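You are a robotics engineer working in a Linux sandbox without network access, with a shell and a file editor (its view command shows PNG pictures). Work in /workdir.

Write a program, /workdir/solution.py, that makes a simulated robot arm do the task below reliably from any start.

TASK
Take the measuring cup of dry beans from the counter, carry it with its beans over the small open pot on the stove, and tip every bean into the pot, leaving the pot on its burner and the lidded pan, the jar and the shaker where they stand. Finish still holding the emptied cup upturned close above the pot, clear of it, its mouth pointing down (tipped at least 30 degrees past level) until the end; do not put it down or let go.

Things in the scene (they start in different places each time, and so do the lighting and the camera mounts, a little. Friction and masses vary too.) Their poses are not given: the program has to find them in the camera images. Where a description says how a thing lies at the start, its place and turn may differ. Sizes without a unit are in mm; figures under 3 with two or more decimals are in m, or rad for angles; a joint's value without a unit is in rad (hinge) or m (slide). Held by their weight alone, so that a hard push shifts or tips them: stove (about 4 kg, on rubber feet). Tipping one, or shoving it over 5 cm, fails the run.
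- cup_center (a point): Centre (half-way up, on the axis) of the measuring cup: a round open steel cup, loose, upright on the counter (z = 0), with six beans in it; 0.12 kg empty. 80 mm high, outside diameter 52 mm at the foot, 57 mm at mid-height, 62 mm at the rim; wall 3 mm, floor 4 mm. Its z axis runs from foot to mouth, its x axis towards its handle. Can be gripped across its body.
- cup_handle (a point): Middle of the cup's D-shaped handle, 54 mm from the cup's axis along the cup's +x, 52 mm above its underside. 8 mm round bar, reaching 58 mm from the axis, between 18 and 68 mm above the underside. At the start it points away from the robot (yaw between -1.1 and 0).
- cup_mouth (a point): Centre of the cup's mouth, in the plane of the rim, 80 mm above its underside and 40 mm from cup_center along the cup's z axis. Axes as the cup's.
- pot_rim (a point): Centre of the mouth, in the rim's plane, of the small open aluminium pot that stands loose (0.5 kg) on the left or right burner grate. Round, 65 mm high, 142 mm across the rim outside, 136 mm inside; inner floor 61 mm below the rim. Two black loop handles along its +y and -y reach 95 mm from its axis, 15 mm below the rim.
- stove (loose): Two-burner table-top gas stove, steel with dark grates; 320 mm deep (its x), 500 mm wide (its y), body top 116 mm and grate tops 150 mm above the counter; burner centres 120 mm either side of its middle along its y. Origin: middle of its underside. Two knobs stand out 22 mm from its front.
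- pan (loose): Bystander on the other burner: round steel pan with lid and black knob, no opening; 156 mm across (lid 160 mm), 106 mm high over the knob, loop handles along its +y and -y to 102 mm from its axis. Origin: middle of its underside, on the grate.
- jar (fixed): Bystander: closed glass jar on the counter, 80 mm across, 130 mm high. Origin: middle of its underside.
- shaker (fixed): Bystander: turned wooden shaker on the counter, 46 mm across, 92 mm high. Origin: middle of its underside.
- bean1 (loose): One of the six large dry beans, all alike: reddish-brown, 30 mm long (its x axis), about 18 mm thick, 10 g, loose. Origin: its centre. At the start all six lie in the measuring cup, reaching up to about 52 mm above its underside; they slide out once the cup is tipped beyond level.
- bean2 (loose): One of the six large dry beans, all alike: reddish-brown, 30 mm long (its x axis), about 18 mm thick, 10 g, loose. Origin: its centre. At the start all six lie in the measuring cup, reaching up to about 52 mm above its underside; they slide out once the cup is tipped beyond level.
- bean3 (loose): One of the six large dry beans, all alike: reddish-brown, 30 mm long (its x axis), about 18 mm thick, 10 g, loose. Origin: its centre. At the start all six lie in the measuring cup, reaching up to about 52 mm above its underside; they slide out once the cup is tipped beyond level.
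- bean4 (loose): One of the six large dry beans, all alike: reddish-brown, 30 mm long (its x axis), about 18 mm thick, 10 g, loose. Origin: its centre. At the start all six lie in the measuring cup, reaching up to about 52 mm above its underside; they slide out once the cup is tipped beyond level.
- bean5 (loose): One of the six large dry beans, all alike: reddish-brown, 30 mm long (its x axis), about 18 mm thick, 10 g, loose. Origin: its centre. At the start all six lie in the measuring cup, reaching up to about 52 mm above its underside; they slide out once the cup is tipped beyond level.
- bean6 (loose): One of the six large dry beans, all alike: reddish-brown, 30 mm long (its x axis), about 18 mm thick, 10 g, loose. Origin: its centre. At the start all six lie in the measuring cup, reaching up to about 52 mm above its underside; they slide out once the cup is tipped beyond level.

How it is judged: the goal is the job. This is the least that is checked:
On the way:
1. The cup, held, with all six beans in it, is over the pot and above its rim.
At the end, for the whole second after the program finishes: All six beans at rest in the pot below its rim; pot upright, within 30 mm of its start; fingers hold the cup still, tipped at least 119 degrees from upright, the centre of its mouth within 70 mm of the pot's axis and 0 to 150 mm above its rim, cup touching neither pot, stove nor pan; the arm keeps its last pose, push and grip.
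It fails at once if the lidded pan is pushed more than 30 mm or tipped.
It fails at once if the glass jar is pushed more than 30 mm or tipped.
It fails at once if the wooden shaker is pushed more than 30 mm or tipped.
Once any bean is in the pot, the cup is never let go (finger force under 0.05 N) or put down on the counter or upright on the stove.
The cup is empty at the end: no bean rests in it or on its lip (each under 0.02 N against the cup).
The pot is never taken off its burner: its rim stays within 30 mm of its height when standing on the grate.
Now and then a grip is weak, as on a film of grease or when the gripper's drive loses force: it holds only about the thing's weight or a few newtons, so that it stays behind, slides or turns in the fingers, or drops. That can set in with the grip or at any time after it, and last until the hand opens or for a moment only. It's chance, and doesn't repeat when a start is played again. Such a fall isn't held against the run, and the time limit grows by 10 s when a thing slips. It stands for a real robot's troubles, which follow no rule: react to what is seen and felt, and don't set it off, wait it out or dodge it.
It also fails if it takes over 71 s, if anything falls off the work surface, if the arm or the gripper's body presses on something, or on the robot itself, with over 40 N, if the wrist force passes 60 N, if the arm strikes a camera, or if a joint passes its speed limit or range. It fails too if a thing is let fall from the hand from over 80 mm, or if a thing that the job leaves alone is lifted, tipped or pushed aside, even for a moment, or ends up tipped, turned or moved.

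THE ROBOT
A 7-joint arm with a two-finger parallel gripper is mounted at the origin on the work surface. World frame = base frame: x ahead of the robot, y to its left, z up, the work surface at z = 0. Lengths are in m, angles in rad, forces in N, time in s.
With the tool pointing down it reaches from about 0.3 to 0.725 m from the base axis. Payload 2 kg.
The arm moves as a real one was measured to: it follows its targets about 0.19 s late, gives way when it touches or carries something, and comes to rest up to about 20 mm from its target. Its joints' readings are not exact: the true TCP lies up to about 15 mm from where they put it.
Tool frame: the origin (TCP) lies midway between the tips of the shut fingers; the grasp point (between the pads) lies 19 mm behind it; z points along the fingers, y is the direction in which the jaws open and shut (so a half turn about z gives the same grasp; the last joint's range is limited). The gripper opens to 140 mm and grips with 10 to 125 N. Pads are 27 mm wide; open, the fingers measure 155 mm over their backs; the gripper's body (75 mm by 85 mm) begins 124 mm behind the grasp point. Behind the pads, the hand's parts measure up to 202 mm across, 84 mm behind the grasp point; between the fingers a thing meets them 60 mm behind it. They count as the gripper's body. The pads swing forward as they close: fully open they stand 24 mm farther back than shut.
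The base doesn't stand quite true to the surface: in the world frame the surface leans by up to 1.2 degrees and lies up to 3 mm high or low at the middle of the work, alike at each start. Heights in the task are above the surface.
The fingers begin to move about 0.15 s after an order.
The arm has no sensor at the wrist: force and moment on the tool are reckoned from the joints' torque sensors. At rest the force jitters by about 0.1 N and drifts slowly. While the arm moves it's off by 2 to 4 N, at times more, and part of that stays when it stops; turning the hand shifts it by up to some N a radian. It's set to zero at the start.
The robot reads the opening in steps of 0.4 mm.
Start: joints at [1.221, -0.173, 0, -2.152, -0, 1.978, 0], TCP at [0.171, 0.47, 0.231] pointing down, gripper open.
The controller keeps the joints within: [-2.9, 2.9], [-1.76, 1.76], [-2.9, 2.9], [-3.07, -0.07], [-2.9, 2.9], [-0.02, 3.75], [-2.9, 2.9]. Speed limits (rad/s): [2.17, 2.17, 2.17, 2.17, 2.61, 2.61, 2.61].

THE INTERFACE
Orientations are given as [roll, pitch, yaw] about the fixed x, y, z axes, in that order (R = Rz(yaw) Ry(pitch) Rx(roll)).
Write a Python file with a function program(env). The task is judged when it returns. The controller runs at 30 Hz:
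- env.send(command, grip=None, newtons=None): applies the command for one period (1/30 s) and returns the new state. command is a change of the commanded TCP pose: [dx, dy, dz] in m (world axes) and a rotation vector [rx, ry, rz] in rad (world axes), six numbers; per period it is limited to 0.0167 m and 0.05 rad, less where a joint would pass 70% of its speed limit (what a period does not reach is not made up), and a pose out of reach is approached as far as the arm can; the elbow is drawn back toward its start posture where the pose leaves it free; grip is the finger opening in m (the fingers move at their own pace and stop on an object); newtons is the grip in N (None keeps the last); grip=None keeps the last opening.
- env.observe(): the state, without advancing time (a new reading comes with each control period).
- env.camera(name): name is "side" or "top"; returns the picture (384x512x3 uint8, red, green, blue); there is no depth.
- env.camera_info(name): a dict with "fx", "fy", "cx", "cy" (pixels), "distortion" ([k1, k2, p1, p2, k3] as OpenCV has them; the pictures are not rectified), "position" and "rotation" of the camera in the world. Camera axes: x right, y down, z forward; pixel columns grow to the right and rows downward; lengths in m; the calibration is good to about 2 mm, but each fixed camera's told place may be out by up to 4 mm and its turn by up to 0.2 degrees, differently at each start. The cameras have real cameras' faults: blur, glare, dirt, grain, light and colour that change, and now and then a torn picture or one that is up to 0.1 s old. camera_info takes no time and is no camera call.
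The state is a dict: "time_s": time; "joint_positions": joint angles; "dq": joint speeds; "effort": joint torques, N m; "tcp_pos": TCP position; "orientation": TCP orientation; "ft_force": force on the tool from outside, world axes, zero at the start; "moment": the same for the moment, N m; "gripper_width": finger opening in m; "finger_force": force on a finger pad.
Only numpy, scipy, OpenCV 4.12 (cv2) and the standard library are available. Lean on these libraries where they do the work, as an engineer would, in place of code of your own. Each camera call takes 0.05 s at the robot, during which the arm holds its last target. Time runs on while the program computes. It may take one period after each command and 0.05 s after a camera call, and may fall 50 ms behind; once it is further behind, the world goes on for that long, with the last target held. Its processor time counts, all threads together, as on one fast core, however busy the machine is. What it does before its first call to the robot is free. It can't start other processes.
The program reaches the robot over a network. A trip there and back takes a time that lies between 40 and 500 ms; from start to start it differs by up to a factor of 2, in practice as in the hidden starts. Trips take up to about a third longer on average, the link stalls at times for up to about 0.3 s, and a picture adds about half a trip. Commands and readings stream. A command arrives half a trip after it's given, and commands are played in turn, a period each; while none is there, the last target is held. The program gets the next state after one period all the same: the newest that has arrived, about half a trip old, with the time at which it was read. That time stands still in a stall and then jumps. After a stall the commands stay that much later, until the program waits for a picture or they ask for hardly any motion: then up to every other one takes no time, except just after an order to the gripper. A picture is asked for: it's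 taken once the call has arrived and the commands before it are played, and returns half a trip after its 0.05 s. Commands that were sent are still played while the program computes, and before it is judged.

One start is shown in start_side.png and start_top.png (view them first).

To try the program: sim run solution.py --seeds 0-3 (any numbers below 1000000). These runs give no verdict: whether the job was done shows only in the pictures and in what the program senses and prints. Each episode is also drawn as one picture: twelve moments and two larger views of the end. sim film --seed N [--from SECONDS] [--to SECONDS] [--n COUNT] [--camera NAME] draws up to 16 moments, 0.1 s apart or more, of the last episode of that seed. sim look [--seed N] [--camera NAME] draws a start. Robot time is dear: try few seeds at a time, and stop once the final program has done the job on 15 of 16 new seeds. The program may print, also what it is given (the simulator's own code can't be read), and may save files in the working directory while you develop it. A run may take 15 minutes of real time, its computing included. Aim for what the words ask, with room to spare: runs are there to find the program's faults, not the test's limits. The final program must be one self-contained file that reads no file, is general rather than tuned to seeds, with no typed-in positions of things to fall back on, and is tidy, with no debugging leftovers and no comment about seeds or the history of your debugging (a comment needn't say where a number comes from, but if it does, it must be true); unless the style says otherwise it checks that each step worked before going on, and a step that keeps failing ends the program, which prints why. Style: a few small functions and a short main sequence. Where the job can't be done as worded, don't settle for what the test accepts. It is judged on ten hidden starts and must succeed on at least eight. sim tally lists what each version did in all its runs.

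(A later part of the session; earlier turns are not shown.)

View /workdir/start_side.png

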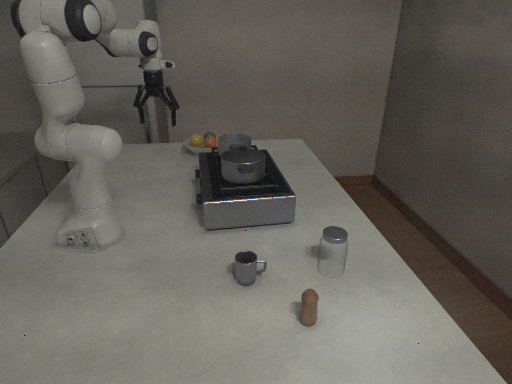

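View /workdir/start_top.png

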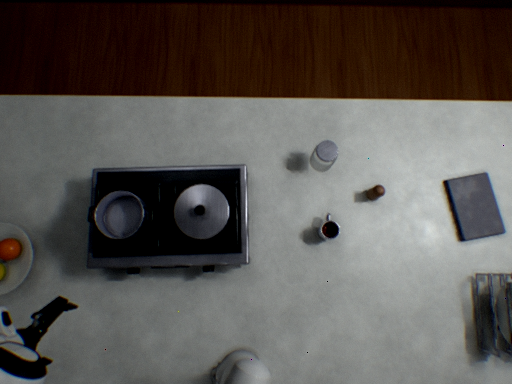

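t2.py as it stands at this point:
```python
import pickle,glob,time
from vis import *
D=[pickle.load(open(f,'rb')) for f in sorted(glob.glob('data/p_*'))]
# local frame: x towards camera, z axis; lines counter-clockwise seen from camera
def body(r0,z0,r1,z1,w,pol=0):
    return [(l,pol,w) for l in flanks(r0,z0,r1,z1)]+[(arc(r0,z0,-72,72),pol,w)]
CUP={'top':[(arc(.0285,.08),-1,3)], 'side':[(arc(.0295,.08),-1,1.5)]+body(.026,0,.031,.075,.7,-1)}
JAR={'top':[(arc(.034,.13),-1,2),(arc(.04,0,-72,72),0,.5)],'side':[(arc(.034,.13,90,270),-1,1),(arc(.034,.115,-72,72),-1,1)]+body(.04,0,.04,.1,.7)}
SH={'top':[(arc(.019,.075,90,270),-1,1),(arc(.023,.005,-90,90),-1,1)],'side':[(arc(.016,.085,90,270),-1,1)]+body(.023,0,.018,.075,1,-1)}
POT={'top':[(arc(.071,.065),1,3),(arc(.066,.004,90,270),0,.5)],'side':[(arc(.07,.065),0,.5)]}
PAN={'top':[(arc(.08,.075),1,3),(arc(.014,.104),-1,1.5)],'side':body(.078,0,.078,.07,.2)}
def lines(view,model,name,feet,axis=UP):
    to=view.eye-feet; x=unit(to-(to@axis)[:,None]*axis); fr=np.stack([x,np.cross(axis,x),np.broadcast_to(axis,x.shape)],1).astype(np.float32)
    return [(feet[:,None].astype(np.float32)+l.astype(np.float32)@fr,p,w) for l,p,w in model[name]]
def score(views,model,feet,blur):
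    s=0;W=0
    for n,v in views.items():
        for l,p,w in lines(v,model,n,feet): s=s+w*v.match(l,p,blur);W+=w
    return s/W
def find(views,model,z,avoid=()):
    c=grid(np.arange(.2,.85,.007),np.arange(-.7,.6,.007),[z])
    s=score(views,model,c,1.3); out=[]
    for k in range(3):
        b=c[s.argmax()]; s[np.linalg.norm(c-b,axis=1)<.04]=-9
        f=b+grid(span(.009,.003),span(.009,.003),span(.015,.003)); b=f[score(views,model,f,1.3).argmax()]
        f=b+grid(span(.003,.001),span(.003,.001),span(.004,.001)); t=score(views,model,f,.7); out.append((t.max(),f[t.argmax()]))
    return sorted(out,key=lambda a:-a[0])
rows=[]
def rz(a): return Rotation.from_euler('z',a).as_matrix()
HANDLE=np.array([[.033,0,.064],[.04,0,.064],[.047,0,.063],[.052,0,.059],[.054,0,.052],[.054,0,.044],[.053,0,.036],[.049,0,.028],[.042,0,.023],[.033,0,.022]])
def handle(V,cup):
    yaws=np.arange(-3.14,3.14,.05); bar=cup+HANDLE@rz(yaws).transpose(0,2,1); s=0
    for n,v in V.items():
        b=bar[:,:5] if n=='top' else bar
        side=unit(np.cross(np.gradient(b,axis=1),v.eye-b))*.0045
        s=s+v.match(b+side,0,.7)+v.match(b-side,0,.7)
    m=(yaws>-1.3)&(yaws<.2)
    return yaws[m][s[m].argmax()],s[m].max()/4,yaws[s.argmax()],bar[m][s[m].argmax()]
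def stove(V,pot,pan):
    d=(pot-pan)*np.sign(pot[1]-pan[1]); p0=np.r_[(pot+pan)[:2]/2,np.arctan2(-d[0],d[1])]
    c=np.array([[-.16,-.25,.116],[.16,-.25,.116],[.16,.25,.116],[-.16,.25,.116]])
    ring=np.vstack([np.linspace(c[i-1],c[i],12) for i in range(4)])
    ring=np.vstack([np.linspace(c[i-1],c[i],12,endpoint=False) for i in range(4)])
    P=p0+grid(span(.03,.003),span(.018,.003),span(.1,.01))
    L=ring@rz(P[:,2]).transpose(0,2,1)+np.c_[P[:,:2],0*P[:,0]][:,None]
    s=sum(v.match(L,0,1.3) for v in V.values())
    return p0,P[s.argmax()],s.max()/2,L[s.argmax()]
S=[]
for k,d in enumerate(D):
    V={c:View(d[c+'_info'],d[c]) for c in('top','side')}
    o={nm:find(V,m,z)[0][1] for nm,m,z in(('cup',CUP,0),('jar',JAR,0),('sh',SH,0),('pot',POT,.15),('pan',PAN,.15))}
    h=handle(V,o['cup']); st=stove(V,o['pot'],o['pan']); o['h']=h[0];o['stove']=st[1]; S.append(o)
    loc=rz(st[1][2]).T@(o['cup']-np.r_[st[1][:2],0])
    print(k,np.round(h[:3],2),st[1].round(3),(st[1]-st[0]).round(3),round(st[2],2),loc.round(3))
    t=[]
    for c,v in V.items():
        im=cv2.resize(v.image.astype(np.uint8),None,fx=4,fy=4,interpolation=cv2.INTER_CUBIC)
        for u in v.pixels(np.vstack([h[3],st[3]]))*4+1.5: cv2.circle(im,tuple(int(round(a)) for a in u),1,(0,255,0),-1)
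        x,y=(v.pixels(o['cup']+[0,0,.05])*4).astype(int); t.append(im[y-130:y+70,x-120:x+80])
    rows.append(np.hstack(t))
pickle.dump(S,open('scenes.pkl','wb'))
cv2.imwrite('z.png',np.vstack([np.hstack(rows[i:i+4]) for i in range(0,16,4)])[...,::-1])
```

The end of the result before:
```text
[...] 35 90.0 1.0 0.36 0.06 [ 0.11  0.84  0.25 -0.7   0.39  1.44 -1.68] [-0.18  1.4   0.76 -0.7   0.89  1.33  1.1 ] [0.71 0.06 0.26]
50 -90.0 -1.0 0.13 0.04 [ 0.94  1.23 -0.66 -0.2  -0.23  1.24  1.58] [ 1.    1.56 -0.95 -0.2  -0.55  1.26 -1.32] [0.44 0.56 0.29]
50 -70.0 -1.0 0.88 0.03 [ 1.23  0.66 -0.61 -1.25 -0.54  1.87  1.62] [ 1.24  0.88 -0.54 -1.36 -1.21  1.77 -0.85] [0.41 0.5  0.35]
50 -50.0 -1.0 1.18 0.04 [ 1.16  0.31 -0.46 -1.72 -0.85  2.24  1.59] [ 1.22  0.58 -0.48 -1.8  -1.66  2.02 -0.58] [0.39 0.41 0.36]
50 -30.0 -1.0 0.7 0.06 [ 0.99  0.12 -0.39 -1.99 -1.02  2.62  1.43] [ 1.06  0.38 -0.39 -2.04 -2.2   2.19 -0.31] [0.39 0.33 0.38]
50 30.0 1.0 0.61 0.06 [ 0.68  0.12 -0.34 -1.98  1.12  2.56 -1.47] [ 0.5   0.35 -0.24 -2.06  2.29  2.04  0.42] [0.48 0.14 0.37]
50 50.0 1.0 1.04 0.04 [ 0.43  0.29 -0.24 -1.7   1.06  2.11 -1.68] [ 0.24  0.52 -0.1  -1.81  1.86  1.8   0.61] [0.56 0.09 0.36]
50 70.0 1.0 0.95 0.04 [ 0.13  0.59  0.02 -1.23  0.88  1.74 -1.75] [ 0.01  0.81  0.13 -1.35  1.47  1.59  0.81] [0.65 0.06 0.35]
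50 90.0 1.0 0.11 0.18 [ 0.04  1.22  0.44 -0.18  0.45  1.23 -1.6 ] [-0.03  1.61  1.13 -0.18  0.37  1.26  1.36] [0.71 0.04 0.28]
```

```bash
cd /workdir; cat > solution.py <<'E'
"""Pour the beans from the measuring cup into the open pot."""
from types import SimpleNamespace

import cv2
import numpy as np
from scipy.spatial.transform import Rotation, Slerp

cv2.setNumThreads(1)

RATE = 30
UP = np.array([0.0, 0.0, 1.0])
GRATE_HEIGHT = 0.150
POT_HEIGHT = 0.065
CUP_HEIGHT = 0.080
CUP_RADIUS = 0.031
GRIP_HEIGHT = 0.048      # of the grasp point above the cup's foot
GRIP_DEPTH = 0.024       # of the cup's axis behind the TCP
OPENING = 0.100
GRIP_FORCE = 50.0
STANDOFF = 0.09
TRAVEL_HEIGHT = 0.35
FINAL_TIP = np.radians(142)


class Failure(Exception):
    """A step did not work and the job cannot go on."""


def unit(v):
    return v / np.linalg.norm(v, axis=-1, keepdims=True)


def grid(*axes):
    return np.stack(np.meshgrid(*axes, indexing="ij"), -1).reshape(-1, len(axes))


def span(half, step):
    n = round(half / step)
    return np.arange(-n, n + 1) * step


def yawed(points, yaw):
    return points @ np.swapaxes(Rotation.from_euler("z", yaw).as_matrix(), -1, -2)


# ---------------------------------------------------------------- vision

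class View:
    """One camera's rectified picture, against which 3D outlines are scored."""

    def __init__(self, info, frames):
        K = np.array([[info["fx"], 0, info["cx"]], [0, info["fy"], info["cy"]], [0, 0, 1]])
        self.eye = np.array(info["position"])
        self.projection = Rotation.from_euler("xyz", info["rotation"]).as_matrix() @ K.T
        image = np.median(frames, axis=0).astype(np.float32)
        self.image = cv2.undistort(image, K, np.array(info["distortion"]))
        tone = np.log(self.image.mean(axis=2) + 20)
        self.soft, self.sharp = self._edges(tone, 1.3), self._edges(tone, 0.7)

    @staticmethod
    def _edges(tone, blur):
        """Gradient whose length saturates at 1, so that exposure hardly matters."""
        smooth = cv2.GaussianBlur(tone, (0, 0), blur)
        g = np.dstack([cv2.Sobel(smooth, -1, 1, 0), cv2.Sobel(smooth, -1, 0, 1)]) / 8
        size = np.linalg.norm(g, axis=2, keepdims=True)
        return g / np.hypot(size, 0.015 + 2 * np.median(size))

    def pixels(self, points):
        h = (points - self.eye).astype(np.float32) @ self.projection.astype(np.float32)
        return h[..., :2] / h[..., 2:]

    def match(self, lines, polarity, sharp=True):
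        """Edge evidence for each segment of a batch of polylines."""
        px = self.pixels(lines)
        t = np.diff(px, axis=1)
        t /= np.hypot(t[..., :1], t[..., 1:]) + 1e-6
        g = cv2.remap(self.sharp if sharp else self.soft, (px[:, 1:] + px[:, :-1]) / 2,
                      None, cv2.INTER_LINEAR)
        across = g[..., 0] * t[..., 1] - g[..., 1] * t[..., 0]
        along = g[..., 0] * t[..., 0] + g[..., 1] * t[..., 1]
        return (polarity * across if polarity else abs(across)) - abs(along)


def look(env, frames=3):
    return {name: View(env.camera_info(name), [env.camera(name) for _ in range(frames)])
            for name in ("top", "side")}


def arc(radius, z, start=0, stop=360):
    a = np.radians(np.linspace(start, stop, (stop - start) // 18 + 1))
    return np.c_[radius * np.cos(a), radius * np.sin(a), np.full(len(a), z)]


def wall(foot_radius, top_radius, height, polarity, weight):
    flank = np.linspace([0, foot_radius, 0], [0, top_radius, height], 7)
    lines = flank, flank[::-1] * [1, -1, 1], arc(foot_radius, 0, -72, 72)
    return [(line, polarity, weight) for line in lines]


# Outlines of the round things, per camera: (line, polarity, weight), with the origin at the
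# foot and x towards the camera. Polarity tells how the inside looks against the outside.
DARK, EITHER, LIGHT = -1, 0, 1
OUTLINES = {
    "cup": {"top": [(arc(0.0285, 0.08), DARK, 3)],
            "side": [(arc(0.0295, 0.08), DARK, 1.5), *wall(0.026, 0.031, 0.075, DARK, 0.7)]},
    "jar": {"top": [(arc(0.034, 0.13), DARK, 2), (arc(0.04, 0, -72, 72), EITHER, 0.5)],
            "side": [(arc(0.034, 0.13, 90, 270), DARK, 1), (arc(0.034, 0.115, -72, 72), DARK, 1),
                     *wall(0.04, 0.04, 0.1, EITHER, 0.7)]},
    "shaker": {"top": [(arc(0.019, 0.075, 90, 270), DARK, 1), (arc(0.023, 0.005, -90, 90), DARK, 1)],
               "side": [(arc(0.016, 0.085, 90, 270), DARK, 1), *wall(0.023, 0.018, 0.075, DARK, 1)]},
    "pot": {"top": [(arc(0.071, 0.065), LIGHT, 3), (arc(0.066, 0.004, 90, 270), EITHER, 0.5)],
            "side": [(arc(0.07, 0.065), EITHER, 0.5)]},
    "pan": {"top": [(arc(0.08, 0.075), LIGHT, 3), (arc(0.014, 0.104), DARK, 1.5)],
            "side": wall(0.078, 0.078, 0.07, EITHER, 0.2)},
}
HANDLE = np.array([[r, 0, z] for r, z in [
    (0.035, 0.064), (0.041, 0.064), (0.047, 0.063), (0.052, 0.059), (0.054, 0.052),
    (0.054, 0.044), (0.053, 0.036), (0.049, 0.028), (0.042, 0.023), (0.034, 0.022)]])


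def outline_score(views, name, feet, axes=UP, sharp=True):
    total = weights = 0
    axes = np.broadcast_to(axes, feet.shape)
    for camera, view in views.items():
        across = unit(np.cross(axes, view.eye - feet))
        frames = np.stack([np.cross(across, axes), across, axes], axis=1)
        for line, polarity, weight in OUTLINES[name][camera]:
            total += weight * view.match(feet[:, None] + line @ frames, polarity, sharp).mean(axis=1)
            weights += weight
    return total / weights


def refine(score, start, reach=0.012, step=0.003):
    """Best position near start, and its score: a coarse grid, then a fine one."""
    near = start + grid(*[span(reach, step)] * 3)
    near = near[score(near, False).argmax()] + grid(*[span(step, 0.001)] * 3)
    scores = score(near, True)
    return near[scores.argmax()], scores.max()


def find(views, name, height, least):
    """Foot of an upright round thing, searched for over the whole work area."""
    def score(feet, sharp):
        return outline_score(views, name, feet, sharp=sharp)

    feet = grid(np.arange(0.2, 0.85, 0.007), np.arange(-0.7, 0.6, 0.007), [height])
    scores, peaks = score(feet, False), []
    for _ in range(3):
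        peak = feet[scores.argmax()]
        scores[np.linalg.norm(feet - peak, axis=1) < 0.04] = -1
        peaks.append(refine(score, peak))
    foot, best = max(peaks, key=lambda p: p[1])
    if best < least:
        raise Failure(f"cannot see the {name} (match {best:.2f})")
    return foot


def find_handle(views, cup):
    """Yaw of the cup's handle: a thin bar, with an edge on either side."""
    yaws = np.arange(-1.8, 0.7, 0.04)
    bars, score = cup + yawed(HANDLE, yaws), 0
    for camera, view in views.items():
        bar = bars[:, :5] if camera == "top" else bars
        half = 0.0045 * unit(np.cross(np.gradient(bar, axis=1), view.eye - bar))
        score += np.minimum(view.match(bar + half, EITHER), view.match(bar - half, EITHER)).mean(axis=1)
    return yaws[score.argmax()]


def find_stove(views, pot, pan):
    """Middle and yaw of the stove, fitted to its top edges near the two burners."""
    along = (pot - pan) * np.sign(pot[1] - pan[1])
    poses = np.r_[(pot + pan)[:2] / 2, 0, np.arctan2(-along[0], along[1])] + grid(
        span(0.018, 0.003), span(0.018, 0.003), [0], span(0.15, 0.01))
    corners = np.array([[-1, -1, 1], [1, -1, 1], [1, 1, 1], [-1, 1, 1]]) * [0.16, 0.25, 0.116]
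    edge = np.vstack([np.linspace(corners[i - 1], corners[i], 12, endpoint=False) for i in range(4)])
    lines = poses[:, None, :3] + yawed(edge, poses[:, 3])
    best = poses[sum(v.match(lines, EITHER, False).mean(axis=1) for v in views.values()).argmax()]
    return best[:3], best[3]


def survey(views):
    scene = SimpleNamespace(
        cup=find(views, "cup", 0, 0.5), jar=find(views, "jar", 0, 0.25),
        shaker=find(views, "shaker", 0, 0.4), pot=find(views, "pot", GRATE_HEIGHT, 0.5),
        pan=find(views, "pan", GRATE_HEIGHT, 0.4))
    if abs(np.linalg.norm(scene.pot - scene.pan) - 0.24) > 0.05:
        raise Failure("pot and pan are not seen on neighbouring burners")
    scene.handle = find_handle(views, scene.cup)
    scene.stove, scene.stove_yaw = find_stove(views, scene.pot, scene.pan)
    return scene


# ---------------------------------------------------------------- grasp planning

REST = np.array([1.221, -0.173, 0, -2.152, 0, 1.978, 0])
LOWER = np.array([-2.9, -1.76, -2.9, -3.07, -2.9, -0.02, -2.9])
UPPER = np.array([2.9, 1.76, 2.9, -0.07, 2.9, 3.75, 2.9])
LINKS = [(0, 0.333, 0), (0, 0, -90), (0, 0.316, 90), (0.0825, 0, 90),
         (-0.0825, 0.384, -90), (0, 0, 90), (0.088, 0.351, 90)]  # modified DH: a, d, alpha
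# Balls (x, y, z, radius) that cover the half-open hand, in the tool frame.
HAND_BALLS = np.array(
    [[0, side * y, z, r] for side in (-1, 1) for y, z, r in [
        (0.050, -0.020, 0.012), (0.052, -0.050, 0.015), (0.064, -0.080, 0.018),
        (0.074, -0.103, 0.020), (0.052, -0.135, 0.025)]]
    + [[0, 0, z, r] for z, r in [(-0.17, 0.05), (-0.22, 0.05), (-0.28, 0.06), (-0.36, 0.06)]])


def hand(heading, lean, roll=0.0):
    """Tool orientation: fingers leaning from straight down towards heading, then rolled."""
    return Rotation.from_euler("ZYZ", np.stack(
        np.broadcast_arrays(heading, np.pi - lean, np.pi + roll), axis=-1))


def link_frames(q):
    frame, frames = np.eye(4), []
    for (a, d, alpha), angle in zip(LINKS, q.T):
        twist, link = Rotation.from_euler("x", alpha, degrees=True), np.tile(np.eye(4), (len(q), 1, 1))
        link[:, :3, :3] = (twist * Rotation.from_euler("z", angle)).as_matrix()
        link[:, :3, 3] = twist.apply([a, 0, d])
        frame = frame @ link
        frames.append(frame)
    return np.stack(frames, axis=1)


def follow(q, position, rotation, steps=3):
    """Joint angles for a batch of nearby poses, with the elbow drawn to its start posture."""
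    for _ in range(steps):
        frames = link_frames(q)
        tool, axes, origins = frames[:, -1], frames[..., :3, 2], frames[..., :3, 3]
        error = np.c_[position - tool[:, :3, 3],
                      (rotation * Rotation.from_matrix(tool[:, :3, :3]).inv()).as_rotvec()]
        Jt = np.concatenate([np.cross(axes, origins[:, -1:] - origins), axes], axis=2)
        J, drift = np.swapaxes(Jt, 1, 2), 0.3 * (REST - q)[..., None]
        q = q + (drift + Jt @ np.linalg.solve(J @ Jt + 1e-4 * np.eye(6), error[..., None] - J @ drift))[..., 0]
    return q


def box_gap(points, half_size):
    return np.linalg.norm(np.maximum(abs(points) - half_size, 0), axis=-1)


def post_gap(points, foot, radius, height):
    d = points - foot
    return box_gap(np.stack([np.hypot(d[..., 0], d[..., 1]), d[..., 2]], -1), [radius, height])


def clearance(scene, q):
    """Least gap from hand and wrist to the things around and to the robot's own column."""
    frames = link_frames(q)
    balls = frames[:, -1, None, :3, 3] + HAND_BALLS[:, :3] @ np.swapaxes(frames[:, -1, :3, :3], 1, 2)
    balls = np.concatenate([balls, frames[:, 4, None, :3, 3]], axis=1)
    local = yawed(balls - scene.stove, -scene.stove_yaw)
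    gaps = [box_gap(local, [0.16, 0.25, 0.116]), box_gap(local, [0.185, 0.15, 0.09]),
            box_gap(local, [0.12, 0.23, GRATE_HEIGHT]),
            post_gap(balls, scene.pot, 0.095, POT_HEIGHT), post_gap(balls, scene.pan, 0.102, 0.106),
            post_gap(balls, scene.jar, 0.04, 0.13), post_gap(balls, scene.shaker, 0.023, 0.092),
            post_gap(balls, 0, 0.12, 0.42)]
    return (np.min(gaps, axis=0) - np.r_[HAND_BALLS[:, 3], 0.08]).min(axis=1)


def grasp_position(cup, rotation):
    return cup + GRIP_HEIGHT * UP + rotation.apply([0, 0, GRIP_DEPTH])


def plan_grasp(scene):
    """Heading and lean of a grasp across the body that clears the handle and the neighbours."""
    off_handle, lean = grid(span(0.9, 0.075), np.radians([30, 35, 40, 45, 50])).T
    heading, bearing = scene.handle + off_handle, np.arctan2(scene.cup[1], scene.cup[0])
    goal = grasp_position(scene.cup, hand(heading, lean))
    q = np.tile(np.r_[bearing, REST[1:]], (len(goal), 1))
    start = link_frames(q)[:, -1, :3, 3]
    for s in np.linspace(0, 1, 10):
        q = follow(q, start + s * (goal - start), hand(bearing + s * (heading - bearing), s * lean))
    gap, margin = clearance(scene, q), np.minimum(q - LOWER, UPPER - q).min(axis=1)
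    merit = (np.minimum(gap, 0.04) / 0.01 + np.minimum(margin, 0.35) / 0.1
             + 2 * lean - 1.5 * abs(off_handle) ** 3)
    best = merit.argmax()
    print("plan", np.round([heading[best], off_handle[best], np.degrees(lean[best]), gap[best], margin[best]], 3), q[best].round(2))
    if gap[best] < 0.004 or margin[best] < 0.05:
        raise Failure("no room to grip the cup")
    return heading[best], lean[best]
E
cat > t3.py <<'E'
import pickle,glob,time
from solution import *
D=[pickle.load(open(f,'rb')) for f in sorted(glob.glob('data/p_*'))]
S=[]
for k,d in enumerate(D):
    t=time.process_time()
    V={c:View(d[c+'_info'],d[c]) for c in('top','side')}
    s=survey(V);S.append(s);t1=time.process_time();print(k,s.cup.round(3),round(s.handle,2),end=' ');plan_grasp(s)
print(t1-t,time.process_time()-t1)
pickle.dump(S,open('scenes.pkl','wb'))
E
OMP_NUM_THREADS=1 python3 t3.py
```

```text
0 [ 0.582 -0.227 -0.008] -0.44 plan [-7.40e-01 -3.00e-01  4.50e+01  4.10e-02  6.35e-01] [-0.02  0.04 -0.33 -2.44 -1.78  2.67  2.03]
1 [ 0.319 -0.309 -0.001] -0.48 plan [-0.855 -0.375 30.     0.099  0.37 ] [ 0.17 -0.13 -1.15 -2.7  -2.24  3.1   2.09]
2 [ 0.429 -0.189 -0.002] -0.8 plan [-1.175 -0.375 45.     0.071  0.356] [ 0.51  0.02 -0.64 -2.71 -1.64  2.49  2.54]
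3 [ 0.57  -0.34   0.003] 0.36 plan [-4.65e-01 -8.25e-01  5.00e+01  3.30e-02  3.87e-01] [ 0.83  1.08 -1.26 -2.36  2.51  2.39 -1.69]
4 [ 0.436 -0.338  0.002] -0.2 plan [2.50e-02 2.25e-01 5.00e+01 1.11e-01 3.93e-01] [ 0.83 -0.91 -2.02 -2.68 -0.44  3.31 -1.04]
5 [ 0.504 -0.175 -0.002] 0.04 plan [6.40e-01 6.00e-01 5.00e+01 4.10e-02 5.38e-01] [ 1.01 -1.11 -1.94 -2.53 -0.54  2.86 -1.23]
6 [ 0.506 -0.288  0.002] -1.04 plan [-1.04   0.    35.     0.049  0.493] [ 0.76  0.5  -1.22 -2.57 -0.61  3.26  1.36]
7 [ 0.53 -0.32  0.  ] -0.56 plan [-0.935 -0.375 45.     0.115  0.348] [-0.2   0.28 -0.29 -2.32 -2.15  2.84  2.55]
8 [ 0.488 -0.333 -0.002] -0.6 plan [-0.9   -0.3   40.     0.102  0.405] [-0.31  0.24 -0.31 -2.35 -2.22  2.98  2.5 ]
9 [ 0.565 -0.186  0.004] -0.4 plan [ 0.35   0.75  50.     0.061  0.446] [ 1.3  -0.93 -2.04 -2.56 -0.4   3.3  -1.  ]
10 [ 0.401 -0.375  0.002] -0.68 plan [-0.08   0.6   50.     0.094  0.378] [ 0.74 -0.9  -2.02 -2.69 -0.43  3.33 -1.04]
11 [ 0.544 -0.178 -0.001] -1.56 plan [-1.335  0.225 30.     0.041  0.706] [ 0.87  0.43 -1.01 -2.36 -0.36  2.75  1.59]
12 [ 0.548 -0.314  0.001] -0.16 plan [ 0.065  0.225 50.     0.052  0.352] [ 1.25 -0.9  -2.1  -2.49 -0.31  3.4  -0.95]
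13 [ 0.469 -0.228  0.   ] -0.04 plan [ 0.335  0.375 50.     0.07   0.371] [ 0.9  -0.97 -1.98 -2.7  -0.49  3.16 -1.14]
14 [ 0.427 -0.411 -0.004] 0.04 plan [4.00e-02 0.00e+00 5.00e+01 1.67e-01 5.99e-01] [ 0.78 -1.05 -2.02 -2.47 -0.53  3.09 -1.06]
15 [ 0.474 -0.261 -0.003] -0.6 plan [-0.9   -0.3   40.     0.054  0.391] [ 0.07  0.14 -0.54 -2.52 -2.11  2.89  2.51]
0.7061767309999993 0.07537605099999922
```

```bash
cd /workdir; cat > t4.py <<'E'
import pickle,glob,time
from solution import *
np.set_printoptions(linewidth=200,precision=2,suppress=True)
D=[pickle.load(open(f,'rb')) for f in sorted(glob.glob('data/p_*'))]
S=pickle.load(open('scenes.pkl','rb'))
truth=[-.49,-.64,-.79,.4,-.24,0,-1.04,-.59,-.69,-.44,-.69,-.8,-.19,-.59,-.79,-.59]
VV=[{c:View(d[c+'_info'],d[c]) for c in('top','side')} for d in D]
def sc(views,cup,mode,hw,mask):
    yaws = np.arange(-3.14, 3.14, 0.04)
    bars, score = cup + yawed(HANDLE, yaws), 0
    for camera, view in views.items():
        bar = bars[:, :5] if camera == "top" else bars
        half = hw * unit(np.cross(np.gradient(bar, axis=1), view.eye - bar))
        ms=[]
        for l in (bar+half,bar-half):
            axis=cup+np.linspace(0,.08,9)[:,None]*UP
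            mid=(l[:,1:]+l[:,:-1])/2
            d=np.linalg.norm(np.cross(unit(view.eye-mid)[:,:,None],mid[:,:,None]-axis),axis=-1).min(-1)
            ms.append(view.match(l,0)*(d>mask))
        score+= (ms[0]+ms[1] if mode==0 else 2*np.minimum(*ms)).mean(1)*(1 if camera=='top' else SW)
    return yaws,score
for SW in (1,2):
 for mode in(0,1):
  for hw in(.004,.005):
   for mask in(0,.034,.038):
    E=[];M=[]
    for V,s,t in zip(VV,S,truth):
        y,c=sc(V,s.cup,mode,hw,mask);r=(y>-1.8)&(y<.7);y,c=y[r],c[r];E.append(y[c.argmax()]-t);n=abs(y-t)<.3;M.append(c[n].max()-c[~n].max())
    print(SW,mode,hw,mask,np.array(E),np.sort(M)[:4])
E
python3 t4.py
```

```text
1 0 0.004 0 [-0.01  0.18 -0.03 -0.02 -0.18  0.02 -0.02  0.01 -0.09 -0.14  0.03 -0.06  0.01 -0.15  0.81 -0.03] [-0.08  0.1   0.21  0.26]
1 0 0.004 0.034 [-0.01 -0.02 -0.03 -0.06 -0.18  0.02 -0.02 -0.03 -0.09 -0.14  0.03 -0.1   0.01 -0.15  0.81 -0.03] [-0.22  0.18  0.28  0.28]
1 0 0.004 0.038 [ 0.03 -0.02 -0.03 -0.06 -0.18  0.02 -0.02 -0.03 -0.09 -0.14 -0.01  0.06  0.01 -0.15  0.81 -0.03] [-0.5   0.07  0.17  0.21]
1 0 0.005 0 [-0.01  0.02 -0.03 -0.06 -0.02  0.02 -0.02  0.01 -0.01  0.02  0.03 -0.1   0.01 -0.03  1.45 -0.03] [-0.03  0.05  0.07  0.24]
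1 0 0.005 0.034 [-0.01 -0.02 -0.03 -0.06 -0.02  0.02 -0.02 -0.03 -0.05 -0.14 -0.01  0.1   0.01 -0.03  0.85 -0.03] [-0.01  0.13  0.17  0.25]
1 0 0.005 0.038 [-0.01  0.02  0.01 -0.06 -0.14 -0.02 -0.02 -0.03 -0.01  0.02 -0.05 -0.1   0.01 -0.19  0.85 -0.03] [-0.08  0.04  0.19  0.22]
1 1 0.004 0 [ 0.03  0.18 -0.03 -0.02 -0.18  0.02 -0.02  0.01  0.07 -0.14  0.03 -0.74  0.01  0.53  0.81  0.01] [-0.48 -0.15 -0.06  0.02]
1 1 0.004 0.034 [ 0.43  0.18 -0.03 -0.02 -0.18  0.02 -0.02  0.01 -0.13 -0.14 -0.53 -0.02 -0.15  0.53  1.41 -0.03] [-0.29 -0.09 -0.07 -0.03]
1 1 0.004 0.038 [ 0.43 -0.02 -0.03 -0.18 -0.18  0.02 -0.02 -0.11  0.07 -0.14 -0.97 -0.02 -0.15 -0.15  0.85 -0.03] [-0.39 -0.2  -0.08  0.07]
1 1 0.005 0 [ 0.03  0.18 -0.03 -0.06  0.02  0.02 -0.06  0.05  0.07  0.02  0.03 -0.78  0.01  0.57  1.45 -0.03] [-0.32 -0.31 -0.08  0.08]
1 1 0.005 0.034 [ 0.03  0.18 -0.03 -0.06  0.02  0.02 -0.02 -0.03 -0.17 -0.14 -0.01  1.46  0.01  0.57  1.41 -0.03] [-0.16 -0.07 -0.05  0.06]
1 1 0.005 0.038 [ 0.03  0.02 -0.03 -0.18 -0.18  0.02 -0.02 -0.03 -0.13  0.02 -0.05  1.46  0.01  0.57  1.41 -0.03] [-0.41 -0.14 -0.06  0.07]
2 0 0.004 0 [-0.01  0.18 -0.03 -0.02 -0.18  0.02  0.14  0.01 -0.09 -0.14  0.03 -0.06  0.01 -0.15  0.81 -0.03] [-0.21  0.11  0.37  0.64]
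2 0 0.004 0.034 [-0.01 -0.02 -0.03 -0.02 -0.18  0.02  0.14  0.01 -0.05 -0.14  0.03 -0.1   0.01 -0.15  0.81 -0.03] [-0.41  0.37  0.39  0.53]
2 0 0.004 0.038 [ 0.03  0.14 -0.03 -0.06 -0.18  0.02  0.02 -0.03 -0.09 -0.14 -0.01 -0.02  0.29 -0.15  0.85 -0.03] [-0.71  0.19  0.2   0.33]
2 0 0.005 0 [ 0.03  0.02 -0.03 -0.06 -0.02  0.02  0.02  0.01 -0.05  0.02  0.03 -0.1   0.01 -0.03  0.85 -0.03] [-0.41  0.2   0.2   0.51]
2 0 0.005 0.034 [ 0.03  0.02 -0.03 -0.06 -0.02  0.02 -0.02  0.01 -0.05 -0.14 -0.01 -0.1   0.01 -0.03  0.85 -0.03] [-0.22  0.25  0.49  0.58]
2 0 0.005 0.038 [ 0.03  0.02  0.01 -0.06 -0.06  0.02 -0.02 -0.03 -0.01  0.02 -0.05 -0.1   0.29 -0.19  0.85  0.25] [-0.43  0.26  0.29  0.33]
2 1 0.004 0 [ 0.03  0.18  0.09 -0.02 -0.18  0.02  0.14  0.01  0.07 -0.14 -0.49 -0.02  0.01 -0.15  0.81 -0.03] [-1.36 -0.21  0.04  0.31]
2 1 0.004 0.034 [ 0.07  0.18 -0.03 -0.02 -0.18  0.02  0.14  0.01  0.07 -0.14  0.03 -0.02  0.29 -0.15  0.81 -0.03] [-0.94  0.04  0.1   0.4 ]
2 1 0.004 0.038 [ 0.43  0.14 -0.03 -0.18 -0.18  0.02 -0.02  0.01  0.07 -0.14  1.11 -0.02  0.29 -0.15  0.85 -0.03] [-0.96 -0.17 -0.13  0.12]
2 1 0.005 0 [ 0.03  0.18 -0.03 -0.06  0.02  0.02 -0.38  0.05 -0.05  0.02 -0.53 -0.78  0.01 -0.03  0.85 -0.03] [-0.98 -0.38 -0.3  -0.07]
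2 1 0.005 0.034 [ 0.03  0.18 -0.03 -0.06  0.02  0.02 -0.02  0.01 -0.05  0.02 -0.01 -0.1   0.01 -0.03  0.85 -0.03] [-0.56  0.06  0.06  0.14]
2 1 0.005 0.038 [ 0.03  0.02  0.01 -0.1  -0.14  0.02 -0.02  0.01 -0.01 -0.14 -0.05  1.06  0.29 -0.03  0.85 -0.03] [-0.56 -0.23  0.13  0.23]
```

```bash
cd /workdir; python3 - <<'E'
s=open('solution.py').read()
s=s.replace("half = 0.0045 *","half = 0.005 *").replace("score += np.minimum(view.match(bar + half, EITHER), view.match(bar - half, EITHER)).mean(axis=1)","score += (view.match(bar + half, EITHER) + view.match(bar - half, EITHER)).mean(axis=1)")
s=s.replace("    return yaws[score.argmax()]","    return yaws[(score - 0.3 * (yaws + 0.55) ** 2).argmax()]")
s=s.replace("+ 2 * lean - 1.5 * abs(off_handle) ** 3)","+ 2 * lean - 1.5 * abs(off_handle) ** 3 - 4 * np.maximum(q[:, 5] - 2.6, 0))")
s+='''

# ---------------------------------------------------------------- motion

class Arm:
    """Streams smooth motions and trims away the arm's standing error."""

    def __init__(self, env):
        self.env, self.state = env, env.observe()
        self.position, self.rotation = self.pose()
        self.watch = None

    def pose(self):
        return np.array(self.state["tcp_pos"]), Rotation.from_euler("xyz", self.state["orientation"])

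    def send(self, shift=(0, 0, 0), turn=(0, 0, 0), **grip):
        self.state = self.env.send(np.r_[shift, turn], **grip)
        if self.watch:
            self.watch(self.state)

    def wait(self, seconds):
        for _ in range(round(seconds * RATE)):
            self.send()

    def trace(self, path, seconds):
        """Follow path(s) -> (position, rotation) for s from 0 to 1, easing in and out."""
        steps = max(round(seconds * RATE), 6)
        for s in (1 - np.cos(np.linspace(0, np.pi, steps + 1)[1:])) / 2:
            position, rotation = path(s)
            shift, turn = position - self.position, (rotation * self.rotation.inv()).as_rotvec()
            self.position, self.rotation = position, rotation
            self.send(shift, turn)

    def move(self, position, rotation=None, speed=0.2):
        """Go to a pose; bearing, reach and height change evenly, so the way arcs round the base."""
        rotation = self.rotation if rotation is None else rotation
        start, end = (np.array([np.arctan2(y, x), np.hypot(x, y), z])
                      for x, y, z in (self.position, position))
        slerp = Slerp([0, 1], Rotation.concatenate([self.rotation, rotation]))

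        def path(s):
            bearing, reach, z = start + s * (end - start)
            return np.array([reach * np.cos(bearing), reach * np.sin(bearing), z]), slerp(s)

        self.trace(path, max(np.linalg.norm(position - self.position) / speed,
                             (rotation * self.rotation.inv()).magnitude() / 0.7))

    def settle(self, seconds=2.0):
        """Nudge the target until the measured pose is the wanted one."""
        self.wait(0.4)
        for _ in range(round(seconds * RATE)):
            position, rotation = self.pose()
            shift, turn = self.position - position, (self.rotation * rotation.inv()).as_rotvec()
            if np.linalg.norm(shift) < 0.002 and np.linalg.norm(turn) < 0.015:
                break
            self.send(0.06 * shift, 0.06 * turn)


def pour_pose(pot, lean, side, s):
    heading = np.arctan2(pot[1], pot[0]) + side * np.radians(60)
    rotation = hand(heading, lean + (FINAL_TIP - 2 * lean) * s ** 2, side * np.pi * min(1, 1.4 * s))
    return rotation
'''
open('solution.py','w').write(s)
E
cat > exp_tail.py <<'E'

import pickle,time
class Log:
    def __init__(s,env): s.env=env;s.log=[];s.pics=[];s.info={c:env.camera_info(c) for c in('top','side')}
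    def send(s,c,**k):
        st=s.env.send(c,**k);s.log.append((np.array(c),k,st));return st
    def observe(s): return s.env.observe()
    def camera_info(s,n): return s.info[n]
    def camera(s,n):
        im=s.env.camera(n);s.pics.append((n,im,s.env.observe(),len(s.log)));return im
def program(env):
    env=Log(env)
    try: run(env)
    finally:
        env.env=None;pickle.dump(env.__dict__,open('data/r_%d.pkl'%time.time_ns(),'wb'))
def run(env):
    np.set_printoptions(precision=3,suppress=True,linewidth=200)
    def rep(t):
        p,r=arm.pose();s=arm.state;print(t,round(s['time_s'],1),'err',(p-arm.position)*1000,(r*arm.rotation.inv()).as_rotvec(),'q',s['joint_positions'],'F',s['ft_force'],round(s['gripper_width'],4),round(s['finger_force'],1))
    arm=Arm(env);sc=survey(look(env));h,lean=plan_grasp(sc);R=hand(h,lean);g=grasp_position(sc.cup,R);pre=g-R.apply([0,0,STANDOFF])
    arm.send(grip=OPENING,newtons=GRIP_FORCE)
    arm.move(np.r_[arm.position[:2],TRAVEL_HEIGHT],speed=.25)
    b=np.arctan2(pre[1],pre[0])
    arm.move(np.r_[pre[:2],TRAVEL_HEIGHT],hand(h,0.),speed=.25)
    arm.move(pre,R);arm.wait(.6);rep('pre');arm.settle();rep('pre s');look(env,2)
    arm.move(g,speed=.08);arm.wait(.6);rep('g');arm.settle();rep('g s');look(env,1)
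    arm.send(grip=0.);arm.wait(1.5);rep('closed');look(env,1)
    arm.move(g+.04*UP,speed=.06);arm.wait(.6);rep('lift');look(env,2)
    side=1 if sc.pot[1]<sc.pan[1] else -1
    c=R.inv().apply(UP);off=R.inv().apply(sc.cup+.08*UP-g)
    def path(s):
        r=pour_pose(sc.pot,lean,side,s);a=r.apply(c);m=r.apply(off)
        cz=a[2];low=unit(a*a[2]-UP+[1e-9,0,0])
        d=a*[1,1,0];w=np.clip((1-cz),0,1)
        lip=m+low*.031*w
        return sc.pot+UP*(POT_HEIGHT+np.interp(cz,[-.8,0,1],[.035,.05,.14]))-d*.02*w-lip,r
    p,r=path(0)
    arm.move(np.r_[g[:2],TRAVEL_HEIGHT]);arm.move(np.r_[p[:2],TRAVEL_HEIGHT],r);arm.move(p);arm.wait(.6);rep('over');arm.settle();rep('over s');look(env,2)
    arm.trace(lambda s:path(.5*s),3);arm.wait(.6);rep('half');look(env,2)
    arm.trace(lambda s:path(.5+.5*s),4.5);arm.wait(.6);rep('end');arm.settle();rep('end s');look(env,2)
E
python3 t3.py; cat solution.py exp_tail.py > exp.py; sim run exp.py --seeds 4,6 || sim run exp.py --seeds 4
```

```text
0 [ 0.582 -0.227 -0.008] -0.48 plan [ 0.12   0.6   40.     0.043  0.754] [ 0.35  0.42 -0.8  -2.32  1.86  2.56 -2.13]
1 [ 0.319 -0.309 -0.001] -0.64 plan [-1.54  -0.9   45.     0.096  0.29 ] [ 0.35 -0.06 -0.81 -2.78 -1.63  2.43  2.55]
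2 [ 0.429 -0.189 -0.002] -0.8 plan [-1.175 -0.375 45.     0.071  0.356] [ 0.51  0.02 -0.64 -2.71 -1.64  2.49  2.54]
3 [ 0.57  -0.34   0.003] 0.36 plan [-4.65e-01 -8.25e-01  5.00e+01  3.30e-02  3.87e-01] [ 0.83  1.08 -1.26 -2.36  2.51  2.39 -1.69]
4 [ 0.436 -0.338  0.002] -0.24 plan [ 0.51   0.75  50.     0.142  0.535] [ 0.76 -1.23 -1.9  -2.33 -0.53  2.57 -1.35]
5 [ 0.504 -0.175 -0.002] 0.0 plan [ 0.825  0.825 50.     0.05   0.546] [ 1.04 -1.21 -1.9  -2.39 -0.55  2.6  -1.35]
6 [ 0.506 -0.288  0.002] -1.04 plan [-1.49  -0.45  30.     0.041  0.703] [ 0.77  0.53 -1.1  -2.37 -0.09  2.8   1.35]
7 [ 0.53 -0.32  0.  ] -0.6 plan [-0.225  0.375 40.     0.092  0.707] [ 0.49  0.48 -1.03 -2.36  2.03  2.61 -2.02]
8 [ 0.488 -0.333 -0.002] -0.72 plan [-1.32  -0.6   50.     0.066  0.362] [ 0.31  0.36 -0.7  -2.38 -1.63  2.65  2.54]
9 [ 0.565 -0.186  0.004] -0.44 plan [ 0.31   0.75  35.     0.055  0.708] [ 0.26  0.28 -0.67 -2.36  1.52  2.62 -2.02]
10 [ 0.401 -0.375  0.002] -0.68 plan [-1.28e+00 -6.00e-01  4.50e+01  3.80e-02  3.36e-01] [ 0.08  0.17 -0.7  -2.53 -1.96  2.75  2.56]
11 [ 0.544 -0.178 -0.001] -0.72 plan [-4.20e-01  3.00e-01  4.50e+01  3.60e-02  4.62e-01] [-1.79  0.74  1.31 -2.57 -2.44  2.5   1.92]
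12 [ 0.548 -0.314  0.001] -0.2 plan [-0.65  -0.45  50.     0.086  0.368] [ 1.08  1.34 -1.27 -2.42  2.53  2.49 -1.25]
13 [ 0.469 -0.228  0.   ] -0.6 plan [-1.5   -0.9   30.     0.03   0.597] [ 0.59  0.2  -0.87 -2.47 -0.79  2.65  1.95]
14 [ 0.427 -0.411 -0.004] -0.76 plan [-1.51  -0.75  50.     0.082  0.375] [ 0.24  0.41 -0.79 -2.37 -1.57  2.69  2.52]
15 [ 0.474 -0.261 -0.003] -0.64 plan [-1.09e+00 -4.50e-01  4.50e+01  3.80e-02  3.51e-01] [ 0.29  0.17 -0.64 -2.54 -1.87  2.7   2.55]
0.7888409049999989 0.0807396390000008
seed 4: ran (40.38 s, 0.62 s of it while the program computed)
  peaks (forces smoothed over 0.04 s; joint_speed as a share of its limit): {'wrist_N': 3.96, 'joint_speed': 0.69}
  printed:
    plan [ 0.825  0.825 50.     0.048  0.546] [ 1.04 -1.21 -1.9  -2.39 -0.55  2.6  -1.35]
    pre 7.1 err [-9.587  3.244 -6.825] [-0.024  0.048 -0.   ] q [-0.197  0.226 -0.696 -2.327  1.086  1.972 -2.444] F [ 0.808  1.236 -1.801] 0.0999 0.0
    pre s 8.9 err [ 0.44  -1.515  1.16 ] [ 0.005 -0.007 -0.003] q [-0.612  0.211 -0.293 -2.304  1.066  1.99  -2.457] F [ 1.839  1.766 -3.338] 0.0999 0.0
    g 11.7 err [-5.5   -1.39   3.462] [-0.015  0.006  0.018] q [-0.724  0.306 -0.006 -2.317  1.169  2.175 -2.502] F [ 0.243  2.636 -1.998] 0.0999 0.0
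    g s 13.7 err [-0.737  1.189 -1.344] [ 0.003  0.002 -0.002] q [-0.812  0.326  0.089 -2.317  1.182  2.201 -2.503] F [ 0.76   3.366 -1.397] 0.0999 0.0
    closed 15.7 err [ 1.826 -0.25  -0.551] [ 0.003 -0.004 -0.009] q [-0.849  0.328  0.128 -2.316  1.183  2.212 -2.503] F [ 0.824  3.295 -1.873] 0.0554 51.7
    lift 17.4 err [ 10.415 -10.156 -12.862] [-0.024 -0.014 -0.021] q [-0.858  0.265  0.14  -2.318  1.164  2.213 -2.455] F [-0.257  2.31  -3.81 ] 0.0554 51.6
    over 22.6 err [ -1.068 -58.341  -6.024] [-0.032  0.023  0.115] q [-0.94  -1.155  1.345 -2.252  0.604  2.424  0.63 ] F [ 1.953  6.089 -4.469] 0.0554 51.7
    over s 25.0 err [ 4.722 -0.632  3.95 ] [-0.005  0.004 -0.016] q [-1.01  -0.948  1.458 -2.005  0.193  2.288  1.095] F [ 2.161  6.474 -4.232] 0.0554 51.7
    half 29.5 err [-8.567 -0.817 -6.221] [ 0.022  0.016 -0.025] q [-0.917 -0.546  1.532 -2.201 -0.666  2.395 -0.428] F [ 0.358  2.035 -3.214] 0.0554 50.4
    end 35.5 err [ 2.439 -0.145 -3.747] [ 0.006  0.021 -0.001] q [-0.993 -1.193  1.726 -2.153 -0.661  2.414 -1.053] F [ 1.503  1.529 -0.684] 0.0551 49.7
    end s 37.8 err [0.645 2.08  1.883] [-0.005 -0.007  0.002] q [-0.983 -1.233  1.719 -2.153 -0.644  2.414 -1.049] F [ 1.874  2.208 -2.347] 0.0551 49.7
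seed 6: ran (40.55 s, 1.2 s of it while the program computed)
  peaks (forces smoothed over 0.04 s; joint_speed as a share of its limit): {'wrist_N': 4.37, 'joint_speed': 0.56}
  printed:
    plan [-1.49  -0.45  30.     0.038  0.703] [ 0.77  0.53 -1.1  -2.37 -0.09  2.8   1.35]
    pre 8.5 err [-6.935  2.738 -4.869] [ 0.004  0.027 -0.005] q [-0.081  0.052 -0.168 -2.341 -0.758  2.391  1.807] F [-2.386 -7.382  2.239] 0.0999 0.0
    pre s 9.9 err [ 0.054 -0.212 -1.937] [ 0.001  0.003 -0.001] q [-0.134  0.05  -0.123 -2.341 -0.777  2.413  1.821] F [-1.964 -8.116  1.97 ] 0.0999 0.0
    g 12.6 err [-2.022  2.027  6.366] [-0.004 -0.007  0.   ] q [-0.224  0.227 -0.144 -2.313 -0.93   2.585  1.926] F [-2.693 -8.629  3.078] 0.0999 0.0
    g s 13.8 err [-0.549  0.616  1.762] [-0.004 -0.002  0.   ] q [-0.224  0.244 -0.144 -2.301 -0.93   2.586  1.926] F [-2.514 -9.231  2.943] 0.0999 0.0
    closed 15.8 err [ 2.151 -1.045  0.167] [-0.004 -0.003  0.001] q [-0.224  0.254 -0.147 -2.292 -0.93   2.589  1.926] F [-1.897 -8.511  3.24 ] 0.0579 49.9
    lift 17.4 err [13.032 -4.656 -9.763] [-0.002 -0.029  0.005] q [-0.224  0.201 -0.147 -2.286 -0.883  2.573  1.866] F [-1.711 -7.266 -0.13 ] 0.0579 49.8
    over 24.1 err [  2.209  -6.842 -12.929] [0.003 0.056 0.007] q [ 0.028  0.047 -0.316 -1.851  0.543  1.942 -1.47 ] F [ 1.07  -1.131 -0.485] 0.0579 49.8
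    over s 26.5 err [-5.062  2.317  2.402] [ 0.001 -0.013 -0.003] q [-0.121 -0.052 -0.146 -1.955  0.555  2.021 -1.485] F [ 0.326 -0.448  0.718] 0.0579 49.8
    half 31.0 err [-3.224  1.182 -1.497] [-0.057  0.02   0.023] q [-0.212 -0.054 -0.071 -2.122  0.948  2.097  0.395] F [-0.379 -5.387 -2.307] 0.0579 49.8
    end 36.9 err [2.743 4.149 0.629] [-0.039  0.033  0.012] q [-0.833  0.56   0.251 -2.092  1.62   1.368  0.53 ] F [-0.486 -1.003 -3.92 ] 0.0579 49.4
    end s 38.2 err [-0.45   1.474  1.221] [-0.008  0.007  0.005] q [-0.95   0.607  0.372 -2.091  1.586  1.393  0.501] F [ 0.008 -1.574 -3.622] 0.0579 49.4
seed 4 drawn, picture: /workdir/pics/film_18_4.png
seed 6 drawn, picture: /workdir/pics/film_18_6.png
2 run
```

View /workdir/pics/film_18_4.png

View /workdir/pics/film_18_6.png

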